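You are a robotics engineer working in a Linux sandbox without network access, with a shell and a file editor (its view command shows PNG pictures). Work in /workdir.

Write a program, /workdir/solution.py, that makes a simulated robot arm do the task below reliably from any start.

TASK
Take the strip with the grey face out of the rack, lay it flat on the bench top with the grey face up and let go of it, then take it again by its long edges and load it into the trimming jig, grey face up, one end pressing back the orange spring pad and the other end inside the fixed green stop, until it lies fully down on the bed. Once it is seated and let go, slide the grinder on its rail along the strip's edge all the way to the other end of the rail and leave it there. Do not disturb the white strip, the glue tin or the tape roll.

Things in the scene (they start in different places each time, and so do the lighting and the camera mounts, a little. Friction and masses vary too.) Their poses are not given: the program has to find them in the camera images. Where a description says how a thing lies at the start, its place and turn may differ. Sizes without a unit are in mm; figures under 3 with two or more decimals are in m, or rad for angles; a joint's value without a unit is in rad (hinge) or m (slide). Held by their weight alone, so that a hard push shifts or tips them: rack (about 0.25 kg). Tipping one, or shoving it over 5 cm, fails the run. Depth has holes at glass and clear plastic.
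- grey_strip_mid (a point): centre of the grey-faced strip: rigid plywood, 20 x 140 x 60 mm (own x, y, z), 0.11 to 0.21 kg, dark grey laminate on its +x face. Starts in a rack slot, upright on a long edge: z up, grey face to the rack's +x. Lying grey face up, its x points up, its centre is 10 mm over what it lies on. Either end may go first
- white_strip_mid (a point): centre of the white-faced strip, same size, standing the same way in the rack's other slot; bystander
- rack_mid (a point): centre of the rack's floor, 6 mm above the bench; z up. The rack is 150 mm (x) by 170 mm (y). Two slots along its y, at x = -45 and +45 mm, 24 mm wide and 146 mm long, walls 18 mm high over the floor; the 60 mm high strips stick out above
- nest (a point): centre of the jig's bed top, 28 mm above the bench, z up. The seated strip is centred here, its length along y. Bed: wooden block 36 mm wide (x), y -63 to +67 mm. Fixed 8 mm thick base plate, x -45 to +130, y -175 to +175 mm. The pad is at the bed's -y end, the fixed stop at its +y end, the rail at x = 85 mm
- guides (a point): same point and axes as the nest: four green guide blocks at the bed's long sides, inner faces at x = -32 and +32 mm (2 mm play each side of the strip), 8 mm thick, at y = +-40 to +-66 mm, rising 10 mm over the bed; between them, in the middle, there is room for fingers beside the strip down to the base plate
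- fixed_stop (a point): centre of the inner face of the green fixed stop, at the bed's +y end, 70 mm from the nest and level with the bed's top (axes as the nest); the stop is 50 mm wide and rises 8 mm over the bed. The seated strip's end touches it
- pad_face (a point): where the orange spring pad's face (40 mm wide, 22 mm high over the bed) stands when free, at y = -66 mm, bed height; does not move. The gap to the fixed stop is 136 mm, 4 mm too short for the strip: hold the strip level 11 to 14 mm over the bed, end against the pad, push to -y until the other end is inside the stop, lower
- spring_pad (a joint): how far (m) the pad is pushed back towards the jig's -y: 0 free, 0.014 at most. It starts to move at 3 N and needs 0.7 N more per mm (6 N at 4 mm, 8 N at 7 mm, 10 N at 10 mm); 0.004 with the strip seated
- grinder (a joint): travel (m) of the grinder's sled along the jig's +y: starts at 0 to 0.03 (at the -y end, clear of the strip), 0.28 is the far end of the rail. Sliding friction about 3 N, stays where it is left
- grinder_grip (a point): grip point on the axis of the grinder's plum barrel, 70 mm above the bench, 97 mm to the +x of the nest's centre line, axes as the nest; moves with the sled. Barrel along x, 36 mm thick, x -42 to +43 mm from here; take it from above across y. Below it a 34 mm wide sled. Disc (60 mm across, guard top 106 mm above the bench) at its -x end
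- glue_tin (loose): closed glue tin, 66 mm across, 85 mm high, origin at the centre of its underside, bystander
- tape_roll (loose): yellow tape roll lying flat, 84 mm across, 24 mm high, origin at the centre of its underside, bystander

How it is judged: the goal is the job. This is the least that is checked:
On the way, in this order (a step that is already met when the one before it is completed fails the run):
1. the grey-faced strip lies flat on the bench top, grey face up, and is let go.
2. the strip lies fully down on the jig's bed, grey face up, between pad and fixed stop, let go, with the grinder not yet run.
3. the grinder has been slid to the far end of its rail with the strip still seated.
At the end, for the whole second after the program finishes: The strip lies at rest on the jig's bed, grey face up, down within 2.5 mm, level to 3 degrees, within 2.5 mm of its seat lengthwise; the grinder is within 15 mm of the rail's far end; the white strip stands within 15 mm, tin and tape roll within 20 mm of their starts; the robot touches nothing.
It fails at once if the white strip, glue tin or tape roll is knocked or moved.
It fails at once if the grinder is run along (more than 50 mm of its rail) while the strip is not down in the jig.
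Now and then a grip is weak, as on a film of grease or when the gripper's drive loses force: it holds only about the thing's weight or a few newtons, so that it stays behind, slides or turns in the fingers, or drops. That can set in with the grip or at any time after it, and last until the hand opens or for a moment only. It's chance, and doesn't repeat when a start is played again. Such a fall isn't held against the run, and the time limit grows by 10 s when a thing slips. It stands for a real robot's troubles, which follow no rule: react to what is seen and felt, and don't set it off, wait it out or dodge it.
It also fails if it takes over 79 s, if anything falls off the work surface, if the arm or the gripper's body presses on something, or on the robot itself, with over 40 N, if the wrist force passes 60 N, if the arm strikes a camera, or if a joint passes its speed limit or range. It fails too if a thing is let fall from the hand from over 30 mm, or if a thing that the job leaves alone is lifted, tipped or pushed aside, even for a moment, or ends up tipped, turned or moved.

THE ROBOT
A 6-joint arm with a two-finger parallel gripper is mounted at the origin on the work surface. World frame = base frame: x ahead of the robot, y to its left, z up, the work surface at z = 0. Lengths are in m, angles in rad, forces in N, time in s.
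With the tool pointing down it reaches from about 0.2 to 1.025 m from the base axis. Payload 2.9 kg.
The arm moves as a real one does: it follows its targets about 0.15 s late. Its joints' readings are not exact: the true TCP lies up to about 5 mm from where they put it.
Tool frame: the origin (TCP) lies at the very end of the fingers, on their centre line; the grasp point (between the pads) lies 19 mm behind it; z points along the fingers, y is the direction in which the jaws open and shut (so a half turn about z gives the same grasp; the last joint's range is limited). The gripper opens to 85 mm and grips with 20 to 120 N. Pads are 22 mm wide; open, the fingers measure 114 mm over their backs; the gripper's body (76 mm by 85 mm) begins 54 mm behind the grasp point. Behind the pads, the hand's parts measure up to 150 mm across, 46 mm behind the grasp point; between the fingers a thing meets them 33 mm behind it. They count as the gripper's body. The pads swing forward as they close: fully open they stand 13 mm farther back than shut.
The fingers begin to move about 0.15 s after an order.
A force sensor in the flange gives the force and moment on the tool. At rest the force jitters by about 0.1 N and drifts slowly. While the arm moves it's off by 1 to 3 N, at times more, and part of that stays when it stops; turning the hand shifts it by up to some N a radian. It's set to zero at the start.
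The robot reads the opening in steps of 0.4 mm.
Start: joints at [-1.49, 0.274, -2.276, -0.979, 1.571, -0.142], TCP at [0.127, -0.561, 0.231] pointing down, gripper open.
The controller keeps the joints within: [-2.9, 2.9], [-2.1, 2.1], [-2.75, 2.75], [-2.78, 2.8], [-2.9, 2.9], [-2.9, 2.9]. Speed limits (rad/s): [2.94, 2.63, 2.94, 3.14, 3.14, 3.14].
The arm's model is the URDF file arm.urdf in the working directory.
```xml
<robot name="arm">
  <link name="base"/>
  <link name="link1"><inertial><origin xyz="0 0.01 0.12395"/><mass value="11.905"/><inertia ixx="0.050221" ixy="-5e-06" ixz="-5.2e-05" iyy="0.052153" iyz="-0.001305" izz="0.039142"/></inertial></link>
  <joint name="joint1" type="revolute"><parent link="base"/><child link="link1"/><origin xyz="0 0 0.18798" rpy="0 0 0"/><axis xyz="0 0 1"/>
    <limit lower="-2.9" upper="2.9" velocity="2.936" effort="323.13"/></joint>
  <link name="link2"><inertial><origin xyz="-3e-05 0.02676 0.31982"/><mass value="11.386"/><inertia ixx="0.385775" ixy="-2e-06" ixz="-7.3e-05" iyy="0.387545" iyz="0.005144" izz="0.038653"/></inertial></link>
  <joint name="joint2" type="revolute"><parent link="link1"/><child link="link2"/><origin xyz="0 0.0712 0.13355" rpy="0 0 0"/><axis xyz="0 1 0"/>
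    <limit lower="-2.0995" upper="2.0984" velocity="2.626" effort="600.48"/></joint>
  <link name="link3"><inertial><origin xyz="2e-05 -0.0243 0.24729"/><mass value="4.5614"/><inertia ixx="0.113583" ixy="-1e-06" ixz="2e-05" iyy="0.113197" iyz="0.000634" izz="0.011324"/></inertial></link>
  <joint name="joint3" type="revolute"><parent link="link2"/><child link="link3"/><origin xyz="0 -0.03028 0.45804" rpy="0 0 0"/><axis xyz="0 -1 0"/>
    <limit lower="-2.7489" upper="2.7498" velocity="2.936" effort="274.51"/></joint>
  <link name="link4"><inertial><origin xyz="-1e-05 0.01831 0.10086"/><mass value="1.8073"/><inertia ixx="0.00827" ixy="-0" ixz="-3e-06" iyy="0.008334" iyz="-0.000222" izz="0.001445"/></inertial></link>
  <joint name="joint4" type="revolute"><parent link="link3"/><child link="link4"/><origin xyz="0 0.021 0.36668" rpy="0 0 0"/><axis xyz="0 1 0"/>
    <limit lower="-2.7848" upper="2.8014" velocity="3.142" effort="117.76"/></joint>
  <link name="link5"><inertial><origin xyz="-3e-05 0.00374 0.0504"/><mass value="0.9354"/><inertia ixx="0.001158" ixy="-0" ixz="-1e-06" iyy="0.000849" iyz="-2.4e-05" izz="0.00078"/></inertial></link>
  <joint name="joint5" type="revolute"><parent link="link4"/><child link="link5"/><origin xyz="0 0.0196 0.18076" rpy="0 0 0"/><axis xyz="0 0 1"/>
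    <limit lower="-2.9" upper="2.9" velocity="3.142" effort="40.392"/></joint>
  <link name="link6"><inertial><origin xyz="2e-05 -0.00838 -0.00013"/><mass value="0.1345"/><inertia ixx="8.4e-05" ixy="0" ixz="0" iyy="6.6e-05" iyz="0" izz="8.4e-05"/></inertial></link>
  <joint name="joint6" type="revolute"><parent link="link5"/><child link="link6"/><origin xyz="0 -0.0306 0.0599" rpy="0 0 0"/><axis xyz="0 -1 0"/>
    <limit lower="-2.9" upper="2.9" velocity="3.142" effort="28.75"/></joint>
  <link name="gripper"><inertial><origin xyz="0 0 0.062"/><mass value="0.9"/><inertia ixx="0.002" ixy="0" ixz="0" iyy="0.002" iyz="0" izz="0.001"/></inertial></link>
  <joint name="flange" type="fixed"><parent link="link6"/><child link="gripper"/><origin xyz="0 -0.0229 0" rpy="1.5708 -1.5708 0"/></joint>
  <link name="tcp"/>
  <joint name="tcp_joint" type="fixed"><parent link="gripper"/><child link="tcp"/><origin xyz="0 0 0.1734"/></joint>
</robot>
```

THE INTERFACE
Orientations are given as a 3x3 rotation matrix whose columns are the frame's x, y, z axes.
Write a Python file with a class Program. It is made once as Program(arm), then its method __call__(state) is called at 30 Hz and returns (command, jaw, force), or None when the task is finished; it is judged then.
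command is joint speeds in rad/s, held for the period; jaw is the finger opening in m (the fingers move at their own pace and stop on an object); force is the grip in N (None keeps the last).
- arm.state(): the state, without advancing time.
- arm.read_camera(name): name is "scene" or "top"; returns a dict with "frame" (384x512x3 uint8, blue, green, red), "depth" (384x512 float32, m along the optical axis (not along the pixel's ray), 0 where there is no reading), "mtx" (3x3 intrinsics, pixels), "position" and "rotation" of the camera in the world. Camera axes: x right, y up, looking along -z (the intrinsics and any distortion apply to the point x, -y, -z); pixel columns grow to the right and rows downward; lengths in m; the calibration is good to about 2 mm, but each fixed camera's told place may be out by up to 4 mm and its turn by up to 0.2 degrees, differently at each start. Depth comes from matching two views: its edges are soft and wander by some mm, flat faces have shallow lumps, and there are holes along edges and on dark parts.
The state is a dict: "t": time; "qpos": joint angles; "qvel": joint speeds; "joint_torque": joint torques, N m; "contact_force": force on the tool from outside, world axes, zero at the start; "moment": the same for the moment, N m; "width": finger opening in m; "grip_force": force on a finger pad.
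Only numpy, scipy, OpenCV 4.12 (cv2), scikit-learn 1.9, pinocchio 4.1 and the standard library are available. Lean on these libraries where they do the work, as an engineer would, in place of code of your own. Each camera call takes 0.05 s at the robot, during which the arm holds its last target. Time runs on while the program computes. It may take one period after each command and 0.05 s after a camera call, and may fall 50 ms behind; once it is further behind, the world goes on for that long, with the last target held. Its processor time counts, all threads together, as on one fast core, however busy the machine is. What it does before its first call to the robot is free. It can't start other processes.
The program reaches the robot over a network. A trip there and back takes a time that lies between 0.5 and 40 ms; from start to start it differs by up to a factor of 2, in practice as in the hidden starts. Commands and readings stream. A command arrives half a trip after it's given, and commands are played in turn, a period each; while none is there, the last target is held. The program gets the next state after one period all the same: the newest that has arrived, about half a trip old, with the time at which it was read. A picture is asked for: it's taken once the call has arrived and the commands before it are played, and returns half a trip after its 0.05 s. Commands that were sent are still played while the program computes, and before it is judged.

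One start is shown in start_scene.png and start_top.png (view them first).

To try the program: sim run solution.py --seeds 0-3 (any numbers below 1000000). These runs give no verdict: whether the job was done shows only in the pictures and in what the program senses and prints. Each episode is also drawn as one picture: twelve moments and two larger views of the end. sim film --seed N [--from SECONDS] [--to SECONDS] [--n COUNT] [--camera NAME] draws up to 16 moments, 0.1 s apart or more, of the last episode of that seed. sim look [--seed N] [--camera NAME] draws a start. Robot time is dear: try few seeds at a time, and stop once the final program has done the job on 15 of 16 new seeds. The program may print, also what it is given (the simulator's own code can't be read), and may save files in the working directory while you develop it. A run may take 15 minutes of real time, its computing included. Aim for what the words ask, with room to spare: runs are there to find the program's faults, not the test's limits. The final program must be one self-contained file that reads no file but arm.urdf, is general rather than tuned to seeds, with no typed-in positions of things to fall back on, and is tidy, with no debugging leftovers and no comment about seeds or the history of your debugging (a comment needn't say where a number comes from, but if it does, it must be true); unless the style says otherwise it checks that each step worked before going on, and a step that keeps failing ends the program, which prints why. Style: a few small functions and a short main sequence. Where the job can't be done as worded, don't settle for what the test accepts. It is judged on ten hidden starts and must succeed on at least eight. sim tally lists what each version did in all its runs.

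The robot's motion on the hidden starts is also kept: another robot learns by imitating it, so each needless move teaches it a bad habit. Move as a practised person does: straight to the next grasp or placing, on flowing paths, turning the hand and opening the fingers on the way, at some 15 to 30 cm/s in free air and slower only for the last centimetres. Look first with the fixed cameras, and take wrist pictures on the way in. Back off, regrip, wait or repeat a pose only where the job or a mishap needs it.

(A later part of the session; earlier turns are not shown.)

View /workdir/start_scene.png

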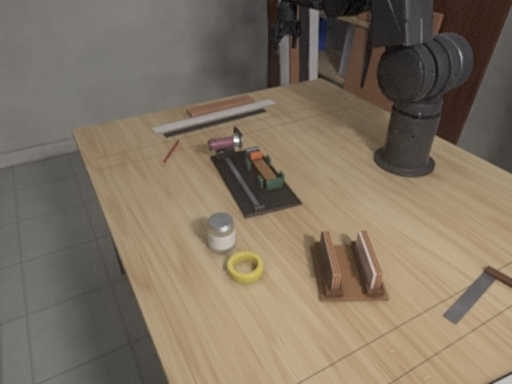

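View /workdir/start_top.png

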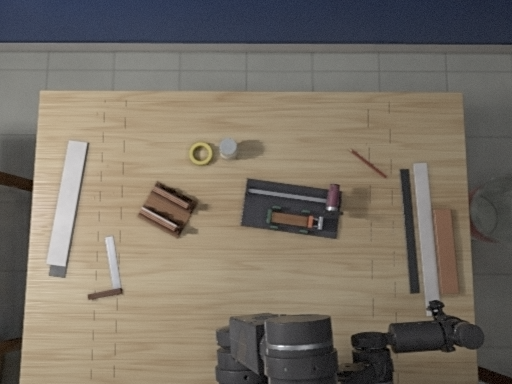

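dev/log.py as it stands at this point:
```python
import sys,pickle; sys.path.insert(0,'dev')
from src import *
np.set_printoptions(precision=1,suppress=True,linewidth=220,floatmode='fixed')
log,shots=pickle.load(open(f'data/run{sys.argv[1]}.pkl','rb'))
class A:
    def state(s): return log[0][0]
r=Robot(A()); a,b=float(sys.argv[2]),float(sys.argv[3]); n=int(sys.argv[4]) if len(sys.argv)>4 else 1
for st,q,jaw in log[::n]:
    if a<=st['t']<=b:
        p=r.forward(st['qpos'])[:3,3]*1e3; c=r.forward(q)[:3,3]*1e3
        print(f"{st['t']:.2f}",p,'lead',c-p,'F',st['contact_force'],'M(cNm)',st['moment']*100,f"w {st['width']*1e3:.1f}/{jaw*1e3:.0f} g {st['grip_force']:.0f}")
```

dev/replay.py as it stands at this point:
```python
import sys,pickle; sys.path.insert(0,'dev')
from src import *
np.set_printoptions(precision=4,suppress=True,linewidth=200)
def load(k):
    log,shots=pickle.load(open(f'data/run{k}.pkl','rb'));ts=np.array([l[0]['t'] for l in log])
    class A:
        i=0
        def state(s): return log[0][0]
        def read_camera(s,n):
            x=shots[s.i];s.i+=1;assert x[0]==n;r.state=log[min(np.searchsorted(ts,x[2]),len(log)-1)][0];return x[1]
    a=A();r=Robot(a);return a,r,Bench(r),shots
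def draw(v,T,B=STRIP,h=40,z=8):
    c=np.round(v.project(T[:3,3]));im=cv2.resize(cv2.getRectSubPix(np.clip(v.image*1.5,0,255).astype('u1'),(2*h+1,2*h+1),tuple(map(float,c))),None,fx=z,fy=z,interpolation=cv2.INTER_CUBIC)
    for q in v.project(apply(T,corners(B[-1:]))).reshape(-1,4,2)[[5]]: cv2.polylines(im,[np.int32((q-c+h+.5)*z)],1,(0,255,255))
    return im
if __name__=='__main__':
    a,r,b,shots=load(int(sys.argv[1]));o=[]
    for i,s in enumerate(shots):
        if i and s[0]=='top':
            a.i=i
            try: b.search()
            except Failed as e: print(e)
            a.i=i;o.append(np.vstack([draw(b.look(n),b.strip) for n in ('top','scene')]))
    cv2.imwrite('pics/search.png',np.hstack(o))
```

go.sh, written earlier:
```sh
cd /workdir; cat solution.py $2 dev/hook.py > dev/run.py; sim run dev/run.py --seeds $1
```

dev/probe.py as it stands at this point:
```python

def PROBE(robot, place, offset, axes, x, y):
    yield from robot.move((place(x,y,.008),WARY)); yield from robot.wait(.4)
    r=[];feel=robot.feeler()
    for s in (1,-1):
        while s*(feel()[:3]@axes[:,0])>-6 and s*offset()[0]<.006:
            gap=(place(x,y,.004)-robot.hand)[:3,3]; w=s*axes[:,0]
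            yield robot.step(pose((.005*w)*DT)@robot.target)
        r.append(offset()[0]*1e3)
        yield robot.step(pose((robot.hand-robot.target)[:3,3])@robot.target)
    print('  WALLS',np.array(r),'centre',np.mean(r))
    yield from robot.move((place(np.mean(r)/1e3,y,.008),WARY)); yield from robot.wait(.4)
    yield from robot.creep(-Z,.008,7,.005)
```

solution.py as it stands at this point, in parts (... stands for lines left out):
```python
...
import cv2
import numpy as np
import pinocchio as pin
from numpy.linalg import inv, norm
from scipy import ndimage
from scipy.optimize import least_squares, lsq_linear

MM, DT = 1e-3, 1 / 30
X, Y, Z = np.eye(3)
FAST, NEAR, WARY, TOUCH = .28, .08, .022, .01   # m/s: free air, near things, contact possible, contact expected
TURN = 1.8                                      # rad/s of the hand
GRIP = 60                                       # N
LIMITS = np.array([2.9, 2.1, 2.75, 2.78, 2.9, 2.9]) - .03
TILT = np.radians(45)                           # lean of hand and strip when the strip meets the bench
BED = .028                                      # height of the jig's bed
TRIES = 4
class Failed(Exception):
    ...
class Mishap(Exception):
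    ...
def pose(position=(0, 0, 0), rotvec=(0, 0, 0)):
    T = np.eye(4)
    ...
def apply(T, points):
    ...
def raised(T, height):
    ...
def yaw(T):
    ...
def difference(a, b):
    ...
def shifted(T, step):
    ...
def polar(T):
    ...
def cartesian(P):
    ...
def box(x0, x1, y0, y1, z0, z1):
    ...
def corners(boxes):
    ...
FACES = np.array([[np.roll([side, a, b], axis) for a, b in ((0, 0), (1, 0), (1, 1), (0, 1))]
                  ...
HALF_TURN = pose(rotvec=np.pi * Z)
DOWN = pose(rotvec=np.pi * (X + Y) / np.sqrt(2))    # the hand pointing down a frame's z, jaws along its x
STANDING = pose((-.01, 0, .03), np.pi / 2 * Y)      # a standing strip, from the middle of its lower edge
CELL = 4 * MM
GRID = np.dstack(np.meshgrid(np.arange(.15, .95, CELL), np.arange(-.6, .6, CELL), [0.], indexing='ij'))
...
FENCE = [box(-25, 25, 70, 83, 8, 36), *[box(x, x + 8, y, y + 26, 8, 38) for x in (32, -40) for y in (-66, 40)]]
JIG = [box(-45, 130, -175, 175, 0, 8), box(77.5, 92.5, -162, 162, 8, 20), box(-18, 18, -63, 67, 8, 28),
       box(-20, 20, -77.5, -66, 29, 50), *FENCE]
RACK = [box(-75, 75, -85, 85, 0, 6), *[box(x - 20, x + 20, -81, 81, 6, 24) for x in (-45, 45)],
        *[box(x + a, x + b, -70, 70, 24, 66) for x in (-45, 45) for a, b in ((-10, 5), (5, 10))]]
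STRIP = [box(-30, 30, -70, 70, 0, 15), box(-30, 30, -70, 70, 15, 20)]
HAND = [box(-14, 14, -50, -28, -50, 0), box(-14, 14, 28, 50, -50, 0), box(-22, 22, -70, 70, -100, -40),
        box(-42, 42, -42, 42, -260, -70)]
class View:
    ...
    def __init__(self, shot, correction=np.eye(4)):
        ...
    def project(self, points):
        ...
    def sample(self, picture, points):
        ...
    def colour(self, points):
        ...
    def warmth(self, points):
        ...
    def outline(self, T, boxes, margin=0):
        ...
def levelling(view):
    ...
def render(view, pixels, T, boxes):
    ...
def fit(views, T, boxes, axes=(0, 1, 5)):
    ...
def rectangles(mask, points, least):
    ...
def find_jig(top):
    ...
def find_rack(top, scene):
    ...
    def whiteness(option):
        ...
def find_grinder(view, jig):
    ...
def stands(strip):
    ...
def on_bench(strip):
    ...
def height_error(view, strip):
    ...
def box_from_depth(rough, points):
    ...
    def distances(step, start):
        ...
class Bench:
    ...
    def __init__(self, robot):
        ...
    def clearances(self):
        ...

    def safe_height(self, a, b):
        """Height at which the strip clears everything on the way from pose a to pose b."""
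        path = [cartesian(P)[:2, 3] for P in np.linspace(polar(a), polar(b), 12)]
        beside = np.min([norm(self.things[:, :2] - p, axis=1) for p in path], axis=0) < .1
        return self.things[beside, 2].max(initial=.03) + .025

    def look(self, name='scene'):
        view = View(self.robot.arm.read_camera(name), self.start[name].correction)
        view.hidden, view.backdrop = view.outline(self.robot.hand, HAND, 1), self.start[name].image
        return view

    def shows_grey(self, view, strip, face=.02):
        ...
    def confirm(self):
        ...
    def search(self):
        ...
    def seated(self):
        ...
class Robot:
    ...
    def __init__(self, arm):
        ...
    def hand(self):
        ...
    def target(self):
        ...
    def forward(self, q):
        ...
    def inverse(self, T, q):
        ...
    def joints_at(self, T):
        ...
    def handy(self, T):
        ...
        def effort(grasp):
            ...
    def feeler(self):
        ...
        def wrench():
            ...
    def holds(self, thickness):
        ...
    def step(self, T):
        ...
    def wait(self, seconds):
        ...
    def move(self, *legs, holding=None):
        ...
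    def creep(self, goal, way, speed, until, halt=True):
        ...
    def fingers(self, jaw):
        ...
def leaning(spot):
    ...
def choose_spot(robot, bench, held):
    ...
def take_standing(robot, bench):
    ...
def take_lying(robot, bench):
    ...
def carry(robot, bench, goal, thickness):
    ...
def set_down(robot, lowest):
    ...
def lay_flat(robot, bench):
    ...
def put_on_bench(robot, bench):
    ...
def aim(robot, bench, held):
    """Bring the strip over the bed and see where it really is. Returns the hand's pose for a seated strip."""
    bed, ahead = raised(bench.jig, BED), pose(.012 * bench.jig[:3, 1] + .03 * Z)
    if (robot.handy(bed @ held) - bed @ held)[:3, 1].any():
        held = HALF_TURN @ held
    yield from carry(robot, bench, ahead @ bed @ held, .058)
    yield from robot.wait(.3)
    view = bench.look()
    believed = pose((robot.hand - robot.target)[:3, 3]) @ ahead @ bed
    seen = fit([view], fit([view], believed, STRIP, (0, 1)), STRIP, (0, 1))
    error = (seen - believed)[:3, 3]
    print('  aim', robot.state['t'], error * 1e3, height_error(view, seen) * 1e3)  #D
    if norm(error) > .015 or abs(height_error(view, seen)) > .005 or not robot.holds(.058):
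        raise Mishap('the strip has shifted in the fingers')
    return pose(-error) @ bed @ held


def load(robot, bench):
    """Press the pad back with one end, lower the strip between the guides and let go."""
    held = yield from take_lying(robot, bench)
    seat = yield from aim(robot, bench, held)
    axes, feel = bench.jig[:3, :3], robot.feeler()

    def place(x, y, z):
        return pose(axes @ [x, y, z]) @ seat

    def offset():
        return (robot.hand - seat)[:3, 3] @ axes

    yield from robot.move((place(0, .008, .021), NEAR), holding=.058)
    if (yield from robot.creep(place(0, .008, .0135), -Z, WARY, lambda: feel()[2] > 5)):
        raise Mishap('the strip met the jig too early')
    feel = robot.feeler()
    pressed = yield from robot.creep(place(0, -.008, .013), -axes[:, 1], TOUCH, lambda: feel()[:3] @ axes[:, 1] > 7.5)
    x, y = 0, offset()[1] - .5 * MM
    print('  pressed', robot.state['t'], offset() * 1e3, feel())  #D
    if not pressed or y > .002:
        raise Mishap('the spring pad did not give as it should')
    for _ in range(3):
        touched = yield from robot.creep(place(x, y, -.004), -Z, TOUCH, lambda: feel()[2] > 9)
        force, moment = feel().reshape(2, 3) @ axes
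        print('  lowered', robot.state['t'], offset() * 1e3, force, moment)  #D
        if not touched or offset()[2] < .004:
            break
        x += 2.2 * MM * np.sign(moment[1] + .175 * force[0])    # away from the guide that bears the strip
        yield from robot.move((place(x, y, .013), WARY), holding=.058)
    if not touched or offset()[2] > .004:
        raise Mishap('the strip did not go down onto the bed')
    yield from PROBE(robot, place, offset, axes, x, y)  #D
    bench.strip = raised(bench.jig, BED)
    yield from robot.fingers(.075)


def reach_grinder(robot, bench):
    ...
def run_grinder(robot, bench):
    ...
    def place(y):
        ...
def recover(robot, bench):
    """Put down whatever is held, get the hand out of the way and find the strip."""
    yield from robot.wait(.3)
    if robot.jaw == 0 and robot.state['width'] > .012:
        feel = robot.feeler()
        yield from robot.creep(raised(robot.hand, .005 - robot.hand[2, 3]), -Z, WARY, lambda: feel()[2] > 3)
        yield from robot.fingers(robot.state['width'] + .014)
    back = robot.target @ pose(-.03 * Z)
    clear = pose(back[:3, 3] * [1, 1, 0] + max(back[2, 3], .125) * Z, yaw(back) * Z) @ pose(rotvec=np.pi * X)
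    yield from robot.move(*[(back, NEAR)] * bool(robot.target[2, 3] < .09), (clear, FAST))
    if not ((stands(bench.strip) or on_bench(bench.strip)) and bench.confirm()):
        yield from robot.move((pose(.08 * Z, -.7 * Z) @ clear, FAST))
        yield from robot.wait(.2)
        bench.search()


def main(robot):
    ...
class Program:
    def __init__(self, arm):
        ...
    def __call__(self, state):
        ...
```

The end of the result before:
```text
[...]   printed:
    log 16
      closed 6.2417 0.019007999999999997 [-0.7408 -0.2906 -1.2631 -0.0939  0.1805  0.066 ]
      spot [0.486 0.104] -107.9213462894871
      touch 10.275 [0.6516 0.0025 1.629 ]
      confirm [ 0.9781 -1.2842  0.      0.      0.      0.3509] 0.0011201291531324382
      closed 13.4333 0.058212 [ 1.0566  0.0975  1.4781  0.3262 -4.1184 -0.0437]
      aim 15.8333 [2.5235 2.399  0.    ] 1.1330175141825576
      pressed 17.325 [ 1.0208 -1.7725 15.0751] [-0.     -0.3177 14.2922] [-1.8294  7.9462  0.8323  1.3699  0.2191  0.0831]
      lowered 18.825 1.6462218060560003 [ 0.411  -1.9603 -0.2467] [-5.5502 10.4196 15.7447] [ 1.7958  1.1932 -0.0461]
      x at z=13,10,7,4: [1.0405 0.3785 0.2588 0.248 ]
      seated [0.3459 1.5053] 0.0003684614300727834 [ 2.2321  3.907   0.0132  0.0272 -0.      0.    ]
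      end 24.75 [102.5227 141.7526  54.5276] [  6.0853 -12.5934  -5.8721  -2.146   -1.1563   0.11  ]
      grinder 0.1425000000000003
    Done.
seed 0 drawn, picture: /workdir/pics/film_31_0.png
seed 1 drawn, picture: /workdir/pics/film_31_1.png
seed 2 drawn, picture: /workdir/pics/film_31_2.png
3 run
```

```bash
cd /workdir; python dev/log.py 17 39.7 43 2; cat > dev/aimv.py <<'E'
import sys; sys.path.insert(0,'dev')
from replay import *
o=[]
for k,i in ((17,3),(17,7),(15,3),(16,3)):
    a,r,b,shots=load(k);a.i=i;r.q=shots[i][3];v=b.look()
    bed=raised(b.jig,BED);T=pose((r.hand-r.target)[:3,3]-LOOKS_LOWER*Z+.012*b.jig[:3,1]+.03*Z)@bed
    F=fit([v],fit([v],T,STRIP,(0,1)),STRIP,(0,1))
    line=apply(raised(F,LOOKS_LOWER),np.linspace((0,-.06,.02),(0,.06,.02),13))
    print(k,(F-T)[:3,3]*1e3,np.round((v.sample(v.heights,line)-line[:,2])*1e3,1)[6:], 'bed seen',np.round((b.start['scene'].sample(b.start['scene'].heights,apply(bed,np.linspace((0,-.05,0),(0,.05,0),5)))-BED)*1e3,1))
    o.append(np.vstack([draw(v,F,h=30,z=8),draw(b.start['scene'],b.jig,JIG[2:3],h=30,z=8)]))
cv2.imwrite('pics/aim.png',np.hstack(o))
E
python dev/aimv.py
```

View /workdir/pics/aim.png

```text
39.71 [ 428.9 -118.6   62.8] lead [-0.4  0.6 -2.1] F [ 0.4  0.3 -1.6] M(cNm) [ 1.6 -1.7  1.0] w 58.2/0 g 65
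39.77 [ 428.9 -118.6   62.7] lead [-0.4  0.6 -2.0] F [ 0.2  0.4 -1.1] M(cNm) [ 0.7 -0.9  0.8] w 58.2/0 g 65
39.91 [ 428.5 -118.4   61.8] lead [-0.1  0.5 -1.4] F [ 0.4  0.2 -1.1] M(cNm) [0.9 0.7 1.9] w 58.2/0 g 65
39.98 [ 428.3 -118.3   61.4] lead [-0.5  0.6 -2.6] F [ 0.4  0.3 -2.0] M(cNm) [ 2.3 -0.6  1.0] w 58.2/0 g 65
40.04 [ 428.3 -118.3   61.2] lead [-1.6  1.0 -5.1] F [ 0.4  0.5 -1.8] M(cNm) [ 2.5 -2.2 -0.3] w 58.2/0 g 65
40.11 [ 428.6 -118.5   60.9] lead [-3.2  1.5 -7.8] F [ 0.3  0.2 -1.6] M(cNm) [-0.8 -1.8 -0.2] w 58.2/0 g 65
40.17 [ 428.9 -118.6   59.7] lead [-4.3  2.0 -8.7] F [ 0.9  0.6 -0.7] M(cNm) [ 0.4 -2.6  0.0] w 58.2/0 g 65
40.24 [ 428.5 -118.4   57.0] lead [-4.3  1.9 -6.7] F [ 0.4 -0.3 -1.0] M(cNm) [-3.7 -2.3  0.4] w 58.2/0 g 65
40.31 [ 427.4 -117.9   53.2] lead [-3.2  0.9 -3.2] F [ 0.4  0.7 -2.3] M(cNm) [1.7 0.8 0.6] w 58.2/0 g 65
40.38 [ 426.3 -117.3   50.0] lead [-1.9 -0.7 -0.4] F [ 0.3  0.3 -2.0] M(cNm) [ 1.1 -1.1  0.3] w 58.2/0 g 65
40.44 [ 425.7 -117.1   48.6] lead [-1.2 -2.0  0.6] F [ 0.1  0.2 -2.0] M(cNm) [1.4 0.5 0.4] w 58.2/0 g 65
40.51 [ 425.9 -117.4   48.7] lead [-1.2 -2.7 -0.0] F [ 0.3  0.3 -1.4] M(cNm) [ 1.6 -0.9  0.6] w 58.2/0 g 65
40.58 [ 425.8 -118.2   48.8] lead [-1.0 -3.0 -0.6] F [ 1.1  0.9 -1.4] M(cNm) [ 1.8 -1.1  1.0] w 58.2/0 g 65
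40.64 [ 425.5 -119.2   48.8] lead [-0.7 -3.0 -1.0] F [ 0.6  0.6 -1.5] M(cNm) [ 2.8 -2.5 -0.4] w 58.2/0 g 65
40.71 [ 425.2 -120.3   48.8] lead [-0.2 -3.0 -1.5] F [ 0.3  0.1 -1.5] M(cNm) [ 1.3 -0.1  1.7] w 58.2/0 g 65
40.77 [ 424.9 -121.3   48.8] lead [ 0.2 -3.0 -1.9] F [ 0.4  0.5 -1.8] M(cNm) [ 0.8 -0.0  0.5] w 58.2/0 g 65
40.84 [ 424.6 -122.3   48.8] lead [ 0.6 -3.1 -2.3] F [ 0.4  4.1 -1.5] M(cNm) [ 63.3 -12.3  14.5] w 58.2/0 g 65
40.91 [ 424.2 -123.0   48.5] lead [ 1.1 -3.3 -2.5] F [ 0.8  4.2 -1.2] M(cNm) [ 69.3 -13.5  15.4] w 58.2/0 g 65
40.98 [ 423.8 -123.8   47.8] lead [ 1.6 -3.6 -2.2] F [ 0.1  3.1 -0.7] M(cNm) [53.4  4.4  9.6] w 58.2/0 g 64
41.04 [ 424.2 -125.0   47.2] lead [ 1.3 -3.4 -2.0] F [ 0.1  1.6 -0.8] M(cNm) [16.3 -0.9 -0.5] w 59.4/0 g 23
41.11 [ 425.0 -126.5   46.7] lead [ 0.7 -3.0 -2.0] F [-0.5  3.5 -1.0] M(cNm) [62.4 19.4  3.6] w 57.8/0 g 67
41.17 [ 425.6 -127.8   46.2] lead [ 0.1 -2.7 -2.0] F [-0.7  4.8 -1.2] M(cNm) [82.5 29.9  2.1] w 57.8/0 g 67
41.24 [ 426.0 -129.0   45.9] lead [-0.2 -2.6 -2.1] F [-1.0  5.6 -0.9] M(cNm) [98.3 32.8  4.0] w 57.8/0 g 67
41.31 [ 426.3 -130.0   45.6] lead [-0.3 -2.6 -2.2] F [-0.7  6.3 -0.7] M(cNm) [109.5  28.6   6.6] w 57.8/0 g 67
41.38 [ 426.5 -131.1   45.2] lead [-0.4 -2.6 -2.3] F [-1.3  7.0 -0.5] M(cNm) [123.7  23.5   8.4] w 57.8/0 g 67
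41.44 [ 426.6 -132.1   44.9] lead [-0.5  1.3 -0.8] F [-0.9  8.2 -0.6] M(cNm) [139.7  23.3  11.6] w 57.8/0 g 67
41.51 [ 426.7 -132.8   44.5] lead [-0.5  2.0 -1.5] F [-0.4  8.3 -0.7] M(cNm) [145.7   9.6  15.7] w 57.8/0 g 67
41.58 [ 426.7 -132.7   44.4] lead [-0.5  2.0 -2.6] F [-0.4  8.6 -0.7] M(cNm) [149.0   1.9  19.5] w 57.8/0 g 67
41.64 [ 426.6 -132.7   44.2] lead [-0.4  1.9 -3.5] F [0.1 8.4 0.0] M(cNm) [146.8  -3.4  19.1] w 57.8/0 g 67
41.71 [ 426.0 -132.3   43.1] lead [ 0.2  1.6 -3.5] F [8.8 8.3 1.1] M(cNm) [ 147.3 -171.6   62.8] w 57.8/0 g 67
41.77 [ 426.0 -132.3   41.9] lead [ 0.2  1.5 -3.5] F [9.6 9.1 2.1] M(cNm) [ 159.3 -190.4   62.9] w 57.8/0 g 67
41.84 [ 426.0 -132.4   40.6] lead [ 0.1  1.6 -3.3] F [8.7 8.6 1.8] M(cNm) [ 151.4 -174.2   62.3] w 57.8/0 g 67
41.91 [ 426.0 -132.4   39.4] lead [ 0.1  1.6 -3.2] F [10.2  8.8  2.4] M(cNm) [ 154.2 -194.9   65.7] w 57.8/0 g 67
41.98 [ 426.0 -132.4   38.2] lead [ 0.1  1.6 -3.2] F [11.0  8.8  2.2] M(cNm) [ 153.4 -204.0   70.9] w 57.8/0 g 67
42.04 [ 426.0 -132.4   37.1] lead [ 0.1  1.6 -3.0] F [10.5  7.8  3.5] M(cNm) [ 141.4 -189.8   68.8] w 57.8/0 g 68
42.11 [ 426.1 -132.4   36.0] lead [ 0.1  1.6 -2.6] F [9.3 7.1 5.9] M(cNm) [ 138.8 -167.4   68.2] w 57.8/0 g 68
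42.17 [ 426.3 -132.5   35.5] lead [-0.1  1.7 -0.4] F [-4.5 13.5 38.8] M(cNm) [261.2 158.5  46.7] w 57.8/0 g 71
42.24 [ 426.5 -132.6   35.3] lead [-0.1  1.8  0.5] F [-12.8  16.6  59.0] M(cNm) [306.4 340.6  32.4] w 57.8/0 g 74
42.31 [ 426.5 -132.6   35.3] lead [0.2 1.9 2.4] F [-12.5  16.1  57.5] M(cNm) [298.6 333.3  30.0] w 57.8/0 g 73
17 [ 3.838  -1.5921  0.    ] [-4.6 -5.9 -6.  -5.3 -4.8 -3.4 -2.5] bed seen [-4.   0.9  0.6  0.1 -0.5]
17 [ 4.2453 -1.4626  0.    ] [-4.7 -4.8 -3.9 -3.4 -3.  -2.8 -3. ] bed seen [-4.   0.9  0.6  0.1 -0.5]
15 [-2.2073 -8.8164  0.    ] [2.6 2.8 2.3 2.  2.2 2.3 2. ] bed seen [-5.  -3.  -2.3 -1.9  1.4]
16 [2.5234 2.3987 0.    ] [ 1.4  1.5  1.3  0.9  0.5  0.  -0.9] bed seen [-6.8 -3.6 -1.1 -0.2 -0.6]
```

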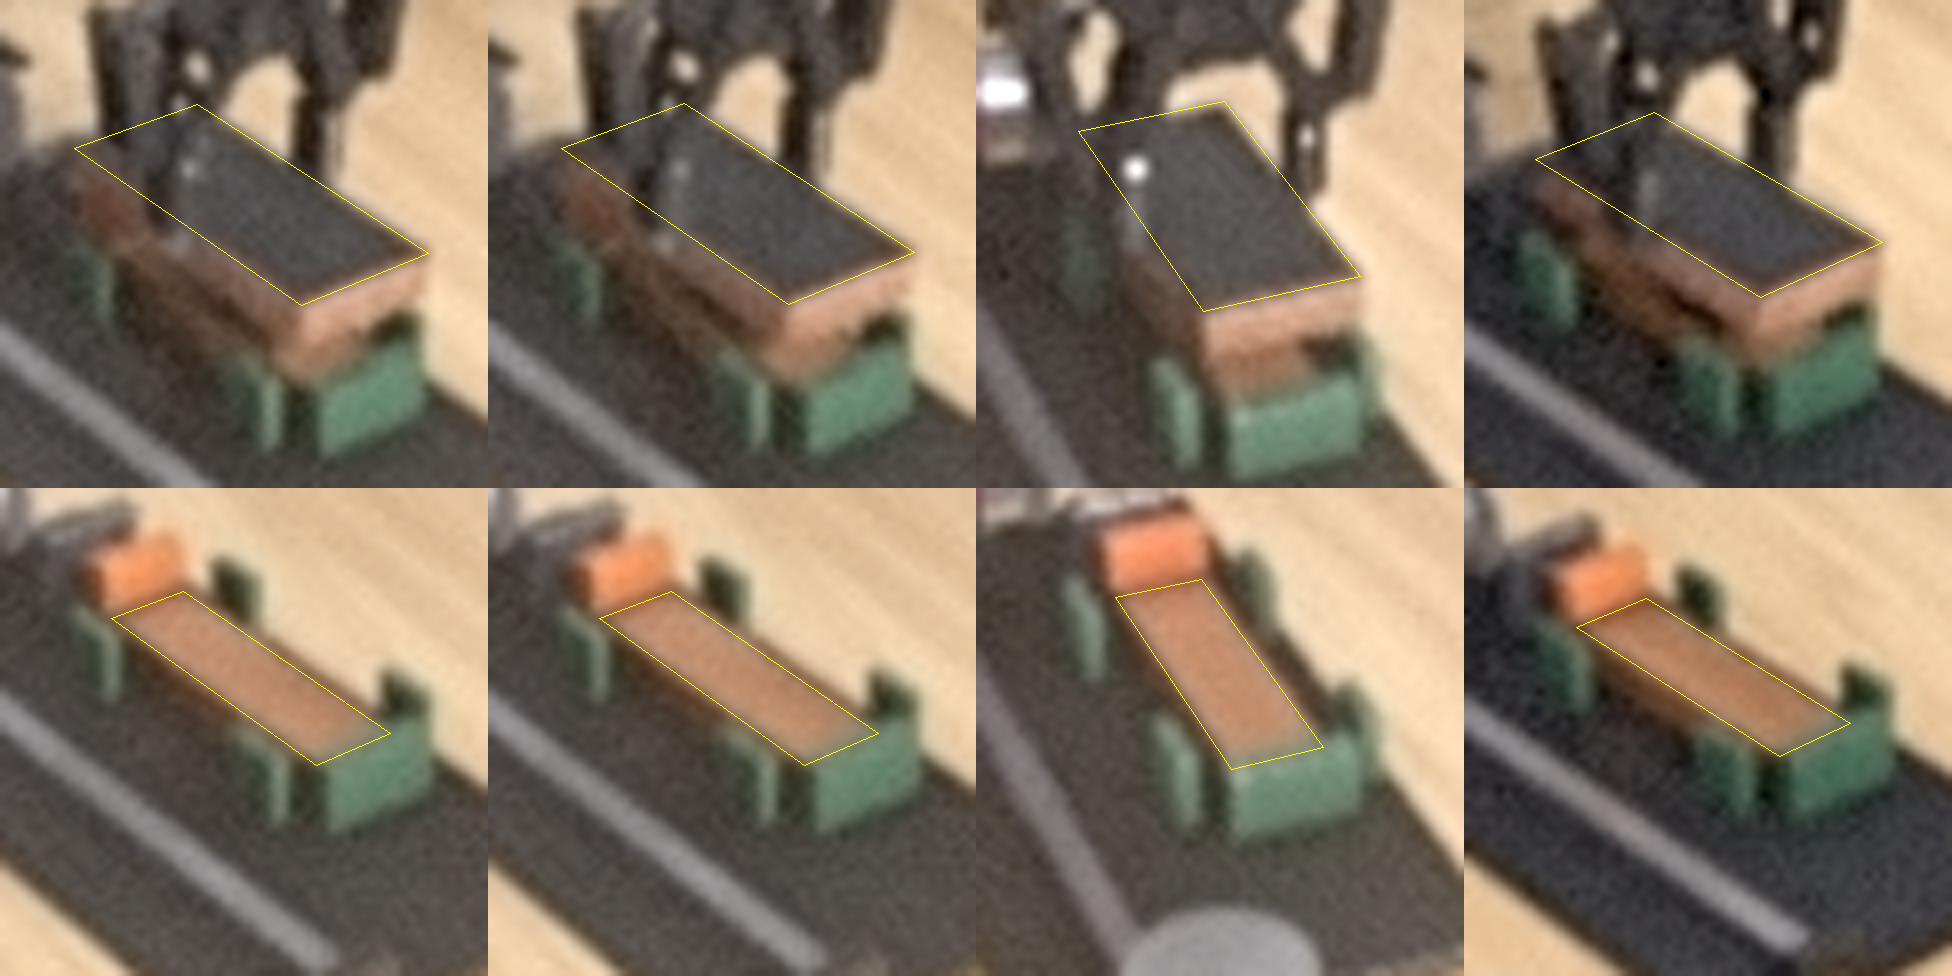

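```bash
cd /workdir; python - <<'E'
s=open('dev/src.py').read()
def rep(a,b):
    global s
    assert a in s,a
    s=s.replace(a,b)
def between(a,b,new):
    global s
    i=s.index(a);j=s.index(b,i);s=s[:i]+new+s[j:]
between("FAST, NEAR, WARY","LAG =","""FAST, NEAR = .28, .08                           # m/s in free air and close to things
SOFT, HARD, TOUCH = .016, .008, .005            # m/s where soft or hard contact may come, and where it is due
""")
rep("LOOKS_LOWER = 1.7","LOOKS_LOWER = 1.4")
rep("def creep(self, way, length, force, beyond=0., feel=None):","def creep(self, way, length, fastest, force, beyond=0., feel=None):")
rep("TOUCH, WARY) if beyond else WARY","TOUCH, fastest) if beyond else fastest")
rep("grasp[:3, 2], .022, 5)","grasp[:3, 2], .022, HARD, 5)")
rep("(-Z, .016, 3,","(-Z, .016, SOFT, 3,");rep("(-Z, .025, 3,","(-Z, .025, HARD, 3,");rep("(along, .015, 7,","(along, .015, SOFT, 7,")
between("    def look(self, name","        view.hidden, view.backdrop",'''    def look(self, name='scene', frames=1):
        shots = [self.robot.arm.read_camera(name) for _ in range(frames)]
        frame, depth = (np.array([shot[key] for shot in shots]) for key in ('frame', 'depth'))
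        view = View(dict(shots[0], frame=frame.mean(0), depth=depth.sum(0) / np.maximum((depth > 0).sum(0), 1)),
                    self.start[name].correction)
''')
between("    yield from robot.wait(.3)\n    view = bench.look()","def load(",'''    yield from robot.wait(.25)
    view = bench.look(frames=3)
    believed = pose((robot.hand - robot.target)[:3, 3] - LOOKS_LOWER * Z) @ ahead @ bed
    seen = fit([view], fit([view], believed, STRIP, (0, 1)), STRIP, (0, 1))
    rise, sight = height_error(view, raised(seen, LOOKS_LOWER)), (view.pose - seen)[:3, 3]
    error = (seen - believed)[:3, 3] + .8 * rise * sight / sight[2]     # depth settles where on the line of sight
    print('  aim', robot.state['t'], error * 1e3, rise * 1e3)  #D
    if abs(rise) < .007 and norm(error) < .018:
        return pose(-error) @ bed @ held


''')
between("    axes, eye = bench.jig","    yield from PROBE",'''    axes, x = bench.jig[:3, :3], 0

    def offset(T):
        return (T - seat)[:3, 3] @ axes

    def before_pad():
        return pose(axes @ [x, .012, .0195]) @ seat, .05

    yield from robot.move(before_pad(), holding=.058)
    for _ in range(3):
        feel = robot.feeler()
        if not (yield from robot.creep(axes @ [0, -np.cos(.4), -np.sin(.4)], .024, SOFT, 7, feel=feel)):
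            raise Mishap('the spring pad was not felt')
        print('  pressed', robot.state['t'], offset(robot.hand) * 1e3, offset(robot.target) * 1e3, feel())  #D
        if not (yield from robot.creep(-Z, offset(robot.target)[2], HARD, 7, beyond=.006, feel=feel)):
            raise Mishap('the bed was not felt')
        force, moment = feel().reshape(2, 3) @ axes
        print('  lowered', robot.state['t'], x * 1e3, offset(robot.hand) * 1e3, force, moment)  #D
        if offset(robot.hand)[2] < .005:
            break
        if force[1] > 5:    # still against the pad, so a guide bears the strip: step away from that side
            x += 2.3 * MM * np.sign(moment[1] + .18 * force[0])
        yield from robot.move((raised(robot.target, .02 - offset(robot.target)[2]), .05), before_pad(), holding=.058)
    else:
        raise Mishap('the strip does not pass between the guides')
''')
rep("PROBE(robot, place, lambda: offset(robot.hand), axes, x, y)","PROBE(robot, lambda x, y, z: pose(axes @ [x, y, z]) @ seat, lambda: offset(robot.hand), axes, x, offset(robot.target)[1])")
open('dev/src.py','w').write(s)
p=open('dev/probe.py').read().replace("WARY","SOFT").replace("-Z,.008,7,.005","-Z,.008,HARD,7,.005")
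open('dev/probe.py','w').write(p)
E
bash dev/go.sh 0 dev/noprobe.py; bash dev/go.sh 10 dev/noprobe.py;  bash dev/go.sh 12-15 dev/noprobe.py
```

```text
seed 0: ran (30.18 s, 0.4 s of it while the program computed)
  peaks (forces smoothed over 0.04 s; joint_speed as a share of its limit): {'wrist_N': 20.68, 'joint_speed': 0.56}
  printed:
    log 19
      closed 6.0833 0.019007999999999997 [ 0.6054 -0.5516  1.8118 -0.1335 -0.0199 -0.0059]
      spot [0.758 0.312] -67.62746890015407
      touch 9.8167 [0.6987 0.212  1.4592]
      confirm [ 5.7137 -7.7372  0.      0.      0.      0.0189] 0.00032800391316414185
      closed 13.0083 0.058212 [ 1.3627  0.3488  1.8266  1.7818 -3.8996 -0.2939]
      aim 16.575 [ 1.9991 -4.6651 -2.7401] -3.425081539482566
      pressed 18.3167 [ 0.8925 -3.1173 14.1043] [-0.     -2.0493 13.5601] [-0.124   7.3391  1.156   1.3954  0.1071  0.1454]
      lowered 20.6167 0.0 [-0.6081 -2.7836 -1.3252] [-2.8378  9.5906 12.1477] [1.6737 0.9242 0.0189]
      x at z=13,10,7,4: [ 0.7328 -0.5916 -0.6697 -0.6723]
      seated [-1.0911  1.0502] 0.00010190200805663963 [ 0.4053  2.8588  0.0015 -0.0498  0.      0.    ]
      end 27.4167 [102.4489 146.1299  54.3525] [ 0.7265 -9.838   0.2796 -1.7638 -0.1021  0.0142]
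      grinder 0.1420000000000003
    Done.
seed 0 drawn, picture: /workdir/pics/film_32_0.png
1 run
seed 10: ran (29.35 s, 0.42 s of it while the program computed)
  peaks (forces smoothed over 0.04 s; joint_speed as a share of its limit): {'wrist_N': 25.36, 'joint_speed': 0.56}
  printed:
    log 20
      closed 5.4917 0.019007999999999997 [-0.8316  0.8399 -0.468   0.0545  0.0978 -0.0095]
      spot [0.374 0.264] -54.78240703180722
      touch 9.325 [0.4273 0.3633 1.3026]
      confirm [ 3.103  -5.0516  0.      0.     -0.     -1.0188] 0.0005362979322671886
      closed 12.4833 0.058212 [ 1.2426  0.6503  2.014   2.3292 -4.9609  1.1823]
      aim 15.6167 [-1.3489 -7.0093  0.9833] 1.2291162712541603
      pressed 17.5583 [ 0.4535 -3.821  12.8217] [-0.     -3.5229 12.937 ] [ 0.1531  8.5105  1.3443  1.4423 -0.1194 -0.1163]
      lowered 19.525 0.0 [ 0.0897 -4.3349  0.313 ] [-9.3328 10.3914 14.777 ] [ 1.8442  1.8445 -0.4174]
      x at z=13,10,7,4: [ 0.457   0.1294  0.0027 -0.0143]
      seated [ 0.8672 -1.0388] -0.0005054804980754862 [ 1.6299  1.5989 -0.0019 -0.3461 -0.     -0.    ]
      end 26.5917 [102.5234 147.1225  54.802 ] [-6.2869 -8.3747  0.2159 -1.4124  1.1441 -0.0676]
      grinder 0.1415000000000003
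    Done.
seed 10 drawn, picture: /workdir/pics/film_33_10.png
1 run
seed 12: ran (28.89 s, 0.43 s of it while the program computed)
  peaks (forces smoothed over 0.04 s; joint_speed as a share of its limit): {'wrist_N': 22.22, 'joint_speed': 0.56}
  printed:
    log 21
      closed 6.325 0.019007999999999997 [-1.1753 -1.1809  2.0947 -0.3214  0.2505  0.1293]
      spot [0.454 0.072] -80.98849364926181
      touch 10.5417 [0.659  0.0291 2.0299]
      confirm [-3.0336 -3.5766  0.      0.      0.      0.2425] -0.002801228761672974
      closed 13.7 0.058212 [ 1.3789  0.0703  1.963   0.1195 -5.3848  0.0024]
      aim 16.3333 [-1.2933 -2.9501  1.7108] 2.138548502589793
      pressed 18.075 [ 0.5372 -2.0609 14.0613] [ 0.     -1.0668 13.9755] [ 0.8924  7.6369  1.8032  1.2131 -0.0577  0.0754]
      lowered 19.8083 0.0 [-1.1979 -1.0581  1.3633] [-3.3152  9.4438 15.474 ] [ 1.5373  1.1596 -0.0976]
      x at z=13,10,7,4: [ 0.3238 -0.7752 -1.4024 -1.3063]
      seated [-3.1825  0.6437] -0.00042591947317123513 [-1.8027  0.7193 -0.0044  1.3222  0.     -0.    ]
      end 26.1333 [102.4451 143.7943  54.4487] [ 3.2545 -9.2016  0.8737 -1.7263 -0.7911  0.145 ]
      grinder 0.1400000000000003
    Done.
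seed 13: ran (28.85 s, 0.28 s of it while the program computed)
  peaks (forces smoothed over 0.04 s; joint_speed as a share of its limit): {'wrist_N': 24.98, 'joint_speed': 0.56}
  printed:
    log 22
      closed 6.2 0.018612 [-1.9353  0.0071  0.6678 -0.0785  0.2357  0.0274]
      spot [0.47  0.056] -83.20530157148296
      touch 10.4333 [ 0.668  -0.0697  1.8445]
      confirm [-3.5675 -2.317   0.      0.      0.      0.8973] 0.00016073279082775074
      closed 13.5917 0.058212 [ 1.324  -0.0432  1.9164 -0.2856 -5.0712 -0.1577]
      aim 16.1583 [-0.9007 -0.6845 -1.1052] -1.3815531621034771
      pressed 17.9333 [ 0.6172 -3.3898 13.3861] [ 0.     -2.5405 13.3524] [-1.0627  6.905   1.747   1.3011 -0.0445  0.1447]
      lowered 20.1333 0.0 [-1.0696 -2.3636 -1.4292] [-4.1646  8.1204 13.3585] [ 1.4663  0.9611 -0.0232]
      x at z=13,10,7,4: [ 0.6543 -0.3312 -1.0692 -1.2268]
      seated [-0.8689  2.284 ] -0.000911522239446641 [ 0.5859  4.426   0.022   0.2701 -0.      0.    ]
      end 26.0917 [102.9954 140.9401  55.0809] [ -2.5863 -19.6089   4.5142  -3.8205   0.4634  -0.0164]
      grinder 0.1465000000000003
    Done.
seed 14: ran (28.11 s, 0.33 s of it while the program computed)
  peaks (forces smoothed over 0.04 s; joint_speed as a share of its limit): {'wrist_N': 23.47, 'joint_speed': 0.8}
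  printed:
    log 23
      closed 6.075 0.019007999999999997 [-1.3261 -0.4284  2.1861  0.0311  0.1447  0.0425]
      spot [0.438 0.216] 146.25024236968895
      touch 10.1083 [0.7369 0.0641 2.0987]
      confirm [ 0.606   6.8442  0.      0.     -0.     -1.6321] -3.0216276645664286e-05
      closed 13.275 0.05860799999999999 [ 1.1892  0.3543  1.6775  1.2129 -4.4868  0.3284]
      aim 15.8417 [ 1.6232 -1.2937  0.9013] 1.1266338628533878
      pressed 17.3833 [ 0.4368  0.5708 14.991 ] [ 0.      1.3894 15.0139] [-0.0991  7.7815  2.02    1.093  -0.0887 -0.0032]
      lowered 19.6167 0.0 [ 0.4741 -0.0976  0.5133] [-5.4319  7.7991 14.3166] [1.4586 1.0845 0.0024]
      x at z=13,10,7,4: [0.2459 0.2266 0.2715 0.2784]
      seated [-0.78   -0.7812] 0.0003524724841117849 [ 0.2049  1.4198  0.0009 -0.0844  0.      0.    ]
      end 25.3417 [102.778  140.1302  55.177 ] [ -2.2971 -19.9825  -0.374   -3.6354   0.4386  -0.0142]
      grinder 0.1395000000000003
    Done.
seed 15: ran (55.48 s, 0.46 s of it while the program computed)
  peaks (forces smoothed over 0.04 s; joint_speed as a share of its limit): {'wrist_N': 41.22, 'joint_speed': 0.63}
  printed:
    log 24
      closed 5.7 0.019007999999999997 [-0.5511  0.127  -0.8813 -0.0025  0.0092 -0.0104]
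      spot [0.374 0.28 ] -53.17915694791746
      touch 9.3333 [0.482  0.3634 1.7344]
      confirm [-0.9684 -2.9536  0.      0.      0.      0.8421] -0.0003601037710905079
      closed 12.4917 0.058212 [ 1.1754  0.6558  1.9107  2.3795 -4.6404  0.0257]
      aim 16.125 [-0.5704 -3.1626  3.2855] 4.1068340379577934
      pressed 17.7583 [ 3.3571  0.8658 16.1902] [-0.      0.8981 14.8062] [ 0.4231  5.8203  2.4964  0.7551  0.0372 -0.0816]
      lowered 18.125 0.0 [ 2.8225  0.7364 14.151 ] [-1.4142  7.2684 22.1431] [ 0.8486  0.3393 -0.0922]
      pressed 18.7917 [ 2.6342 10.0844 16.4054] [ 2.3    13.6702 20.2061] [ -3.3835 -21.5454  -6.4375  -4.3878   0.536    0.364 ]
      lowered 18.825 2.3 [ 2.7601 10.0084 16.7301] [ -1.6371 -16.781   -6.5475] [-3.3739  0.2692  0.3156]
      pressed 19.5583 [ 3.5202 10.0768 19.4484] [ 2.3     8.7579 18.1292] [ 0.7643 22.5199 -0.4549  4.7012 -0.1917 -0.2932]
      lowered 19.5917 2.3 [ 3.6076  9.8379 19.5014] [ 0.1135 22.4496 -0.4528] [ 4.7021 -0.0937 -0.3131]
    19.9 s: the strip does not pass between the guides
      confirm [-30.9178 -14.639    0.       0.      -0.      -4.6873] -0.019107214389368892
      search 485 [ 1.7393 -1.8698 -1.2036  0.8644  2.7668  1.2296] [ 0.3769 -0.3027  0.0413] [0.0519 0.1105 0.9925] [-0.0031  0.0036  0.0413]
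      closed 28.7917 0.059003999999999994 [ 0.4752 -0.5061  0.3701 -1.5509 -1.3822  0.4585]
      confirm [-3.8128  0.4411  0.      0.     -0.     -2.037 ] -0.0012554046511650055
      closed 37.5833 0.058212 [ 1.0393 -0.3429  1.4556 -1.7883 -3.3445  0.4536]
      aim 39.75 [0.6536 1.8878 2.2646] 2.830723002124516
      pressed 41.0167 [ 1.0811  4.1044 18.597 ] [-0.      5.8105 16.8831] [-0.6743  8.0252  1.1042  1.4429  0.2749  0.1022]
      lowered 41.7833 0.0 [-0.3177  4.9599 12.7459] [-0.5247  9.9939 14.0571] [1.7103 0.5089 0.1265]
      pressed 43.4833 [ 3.6998 -3.704  15.0764] [ 2.3    -2.5405 13.3524] [ 1.5569 10.6711  4.1685  1.8276 -0.3814  0.2728]
      lowered 45.05 2.3 [ 2.3909 -2.3203  2.8397] [-3.6598  8.0751 17.3468] [1.4048 0.9888 0.0314]
      x at z=13,10,7,4: [3.3708 2.4448 2.218  2.2771]
      seated [-3.1459 -1.1401] 0.0009859730005264203 [-1.821   2.0243 -0.0038 -0.3497  0.      0.    ]
      end 52.675 [102.3764 150.3959  54.3312] [-6.9629 -8.8876 -2.4107 -1.6758  1.1565 -0.0763]
      grinder 0.1450000000000003
    Done.
seed 12 drawn, picture: /workdir/pics/film_37_12.png
seed 13 drawn, picture: /workdir/pics/film_37_13.png
seed 14 drawn, picture: /workdir/pics/film_37_14.png
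seed 15 drawn, picture: /workdir/pics/film_37_15.png
4 run
```

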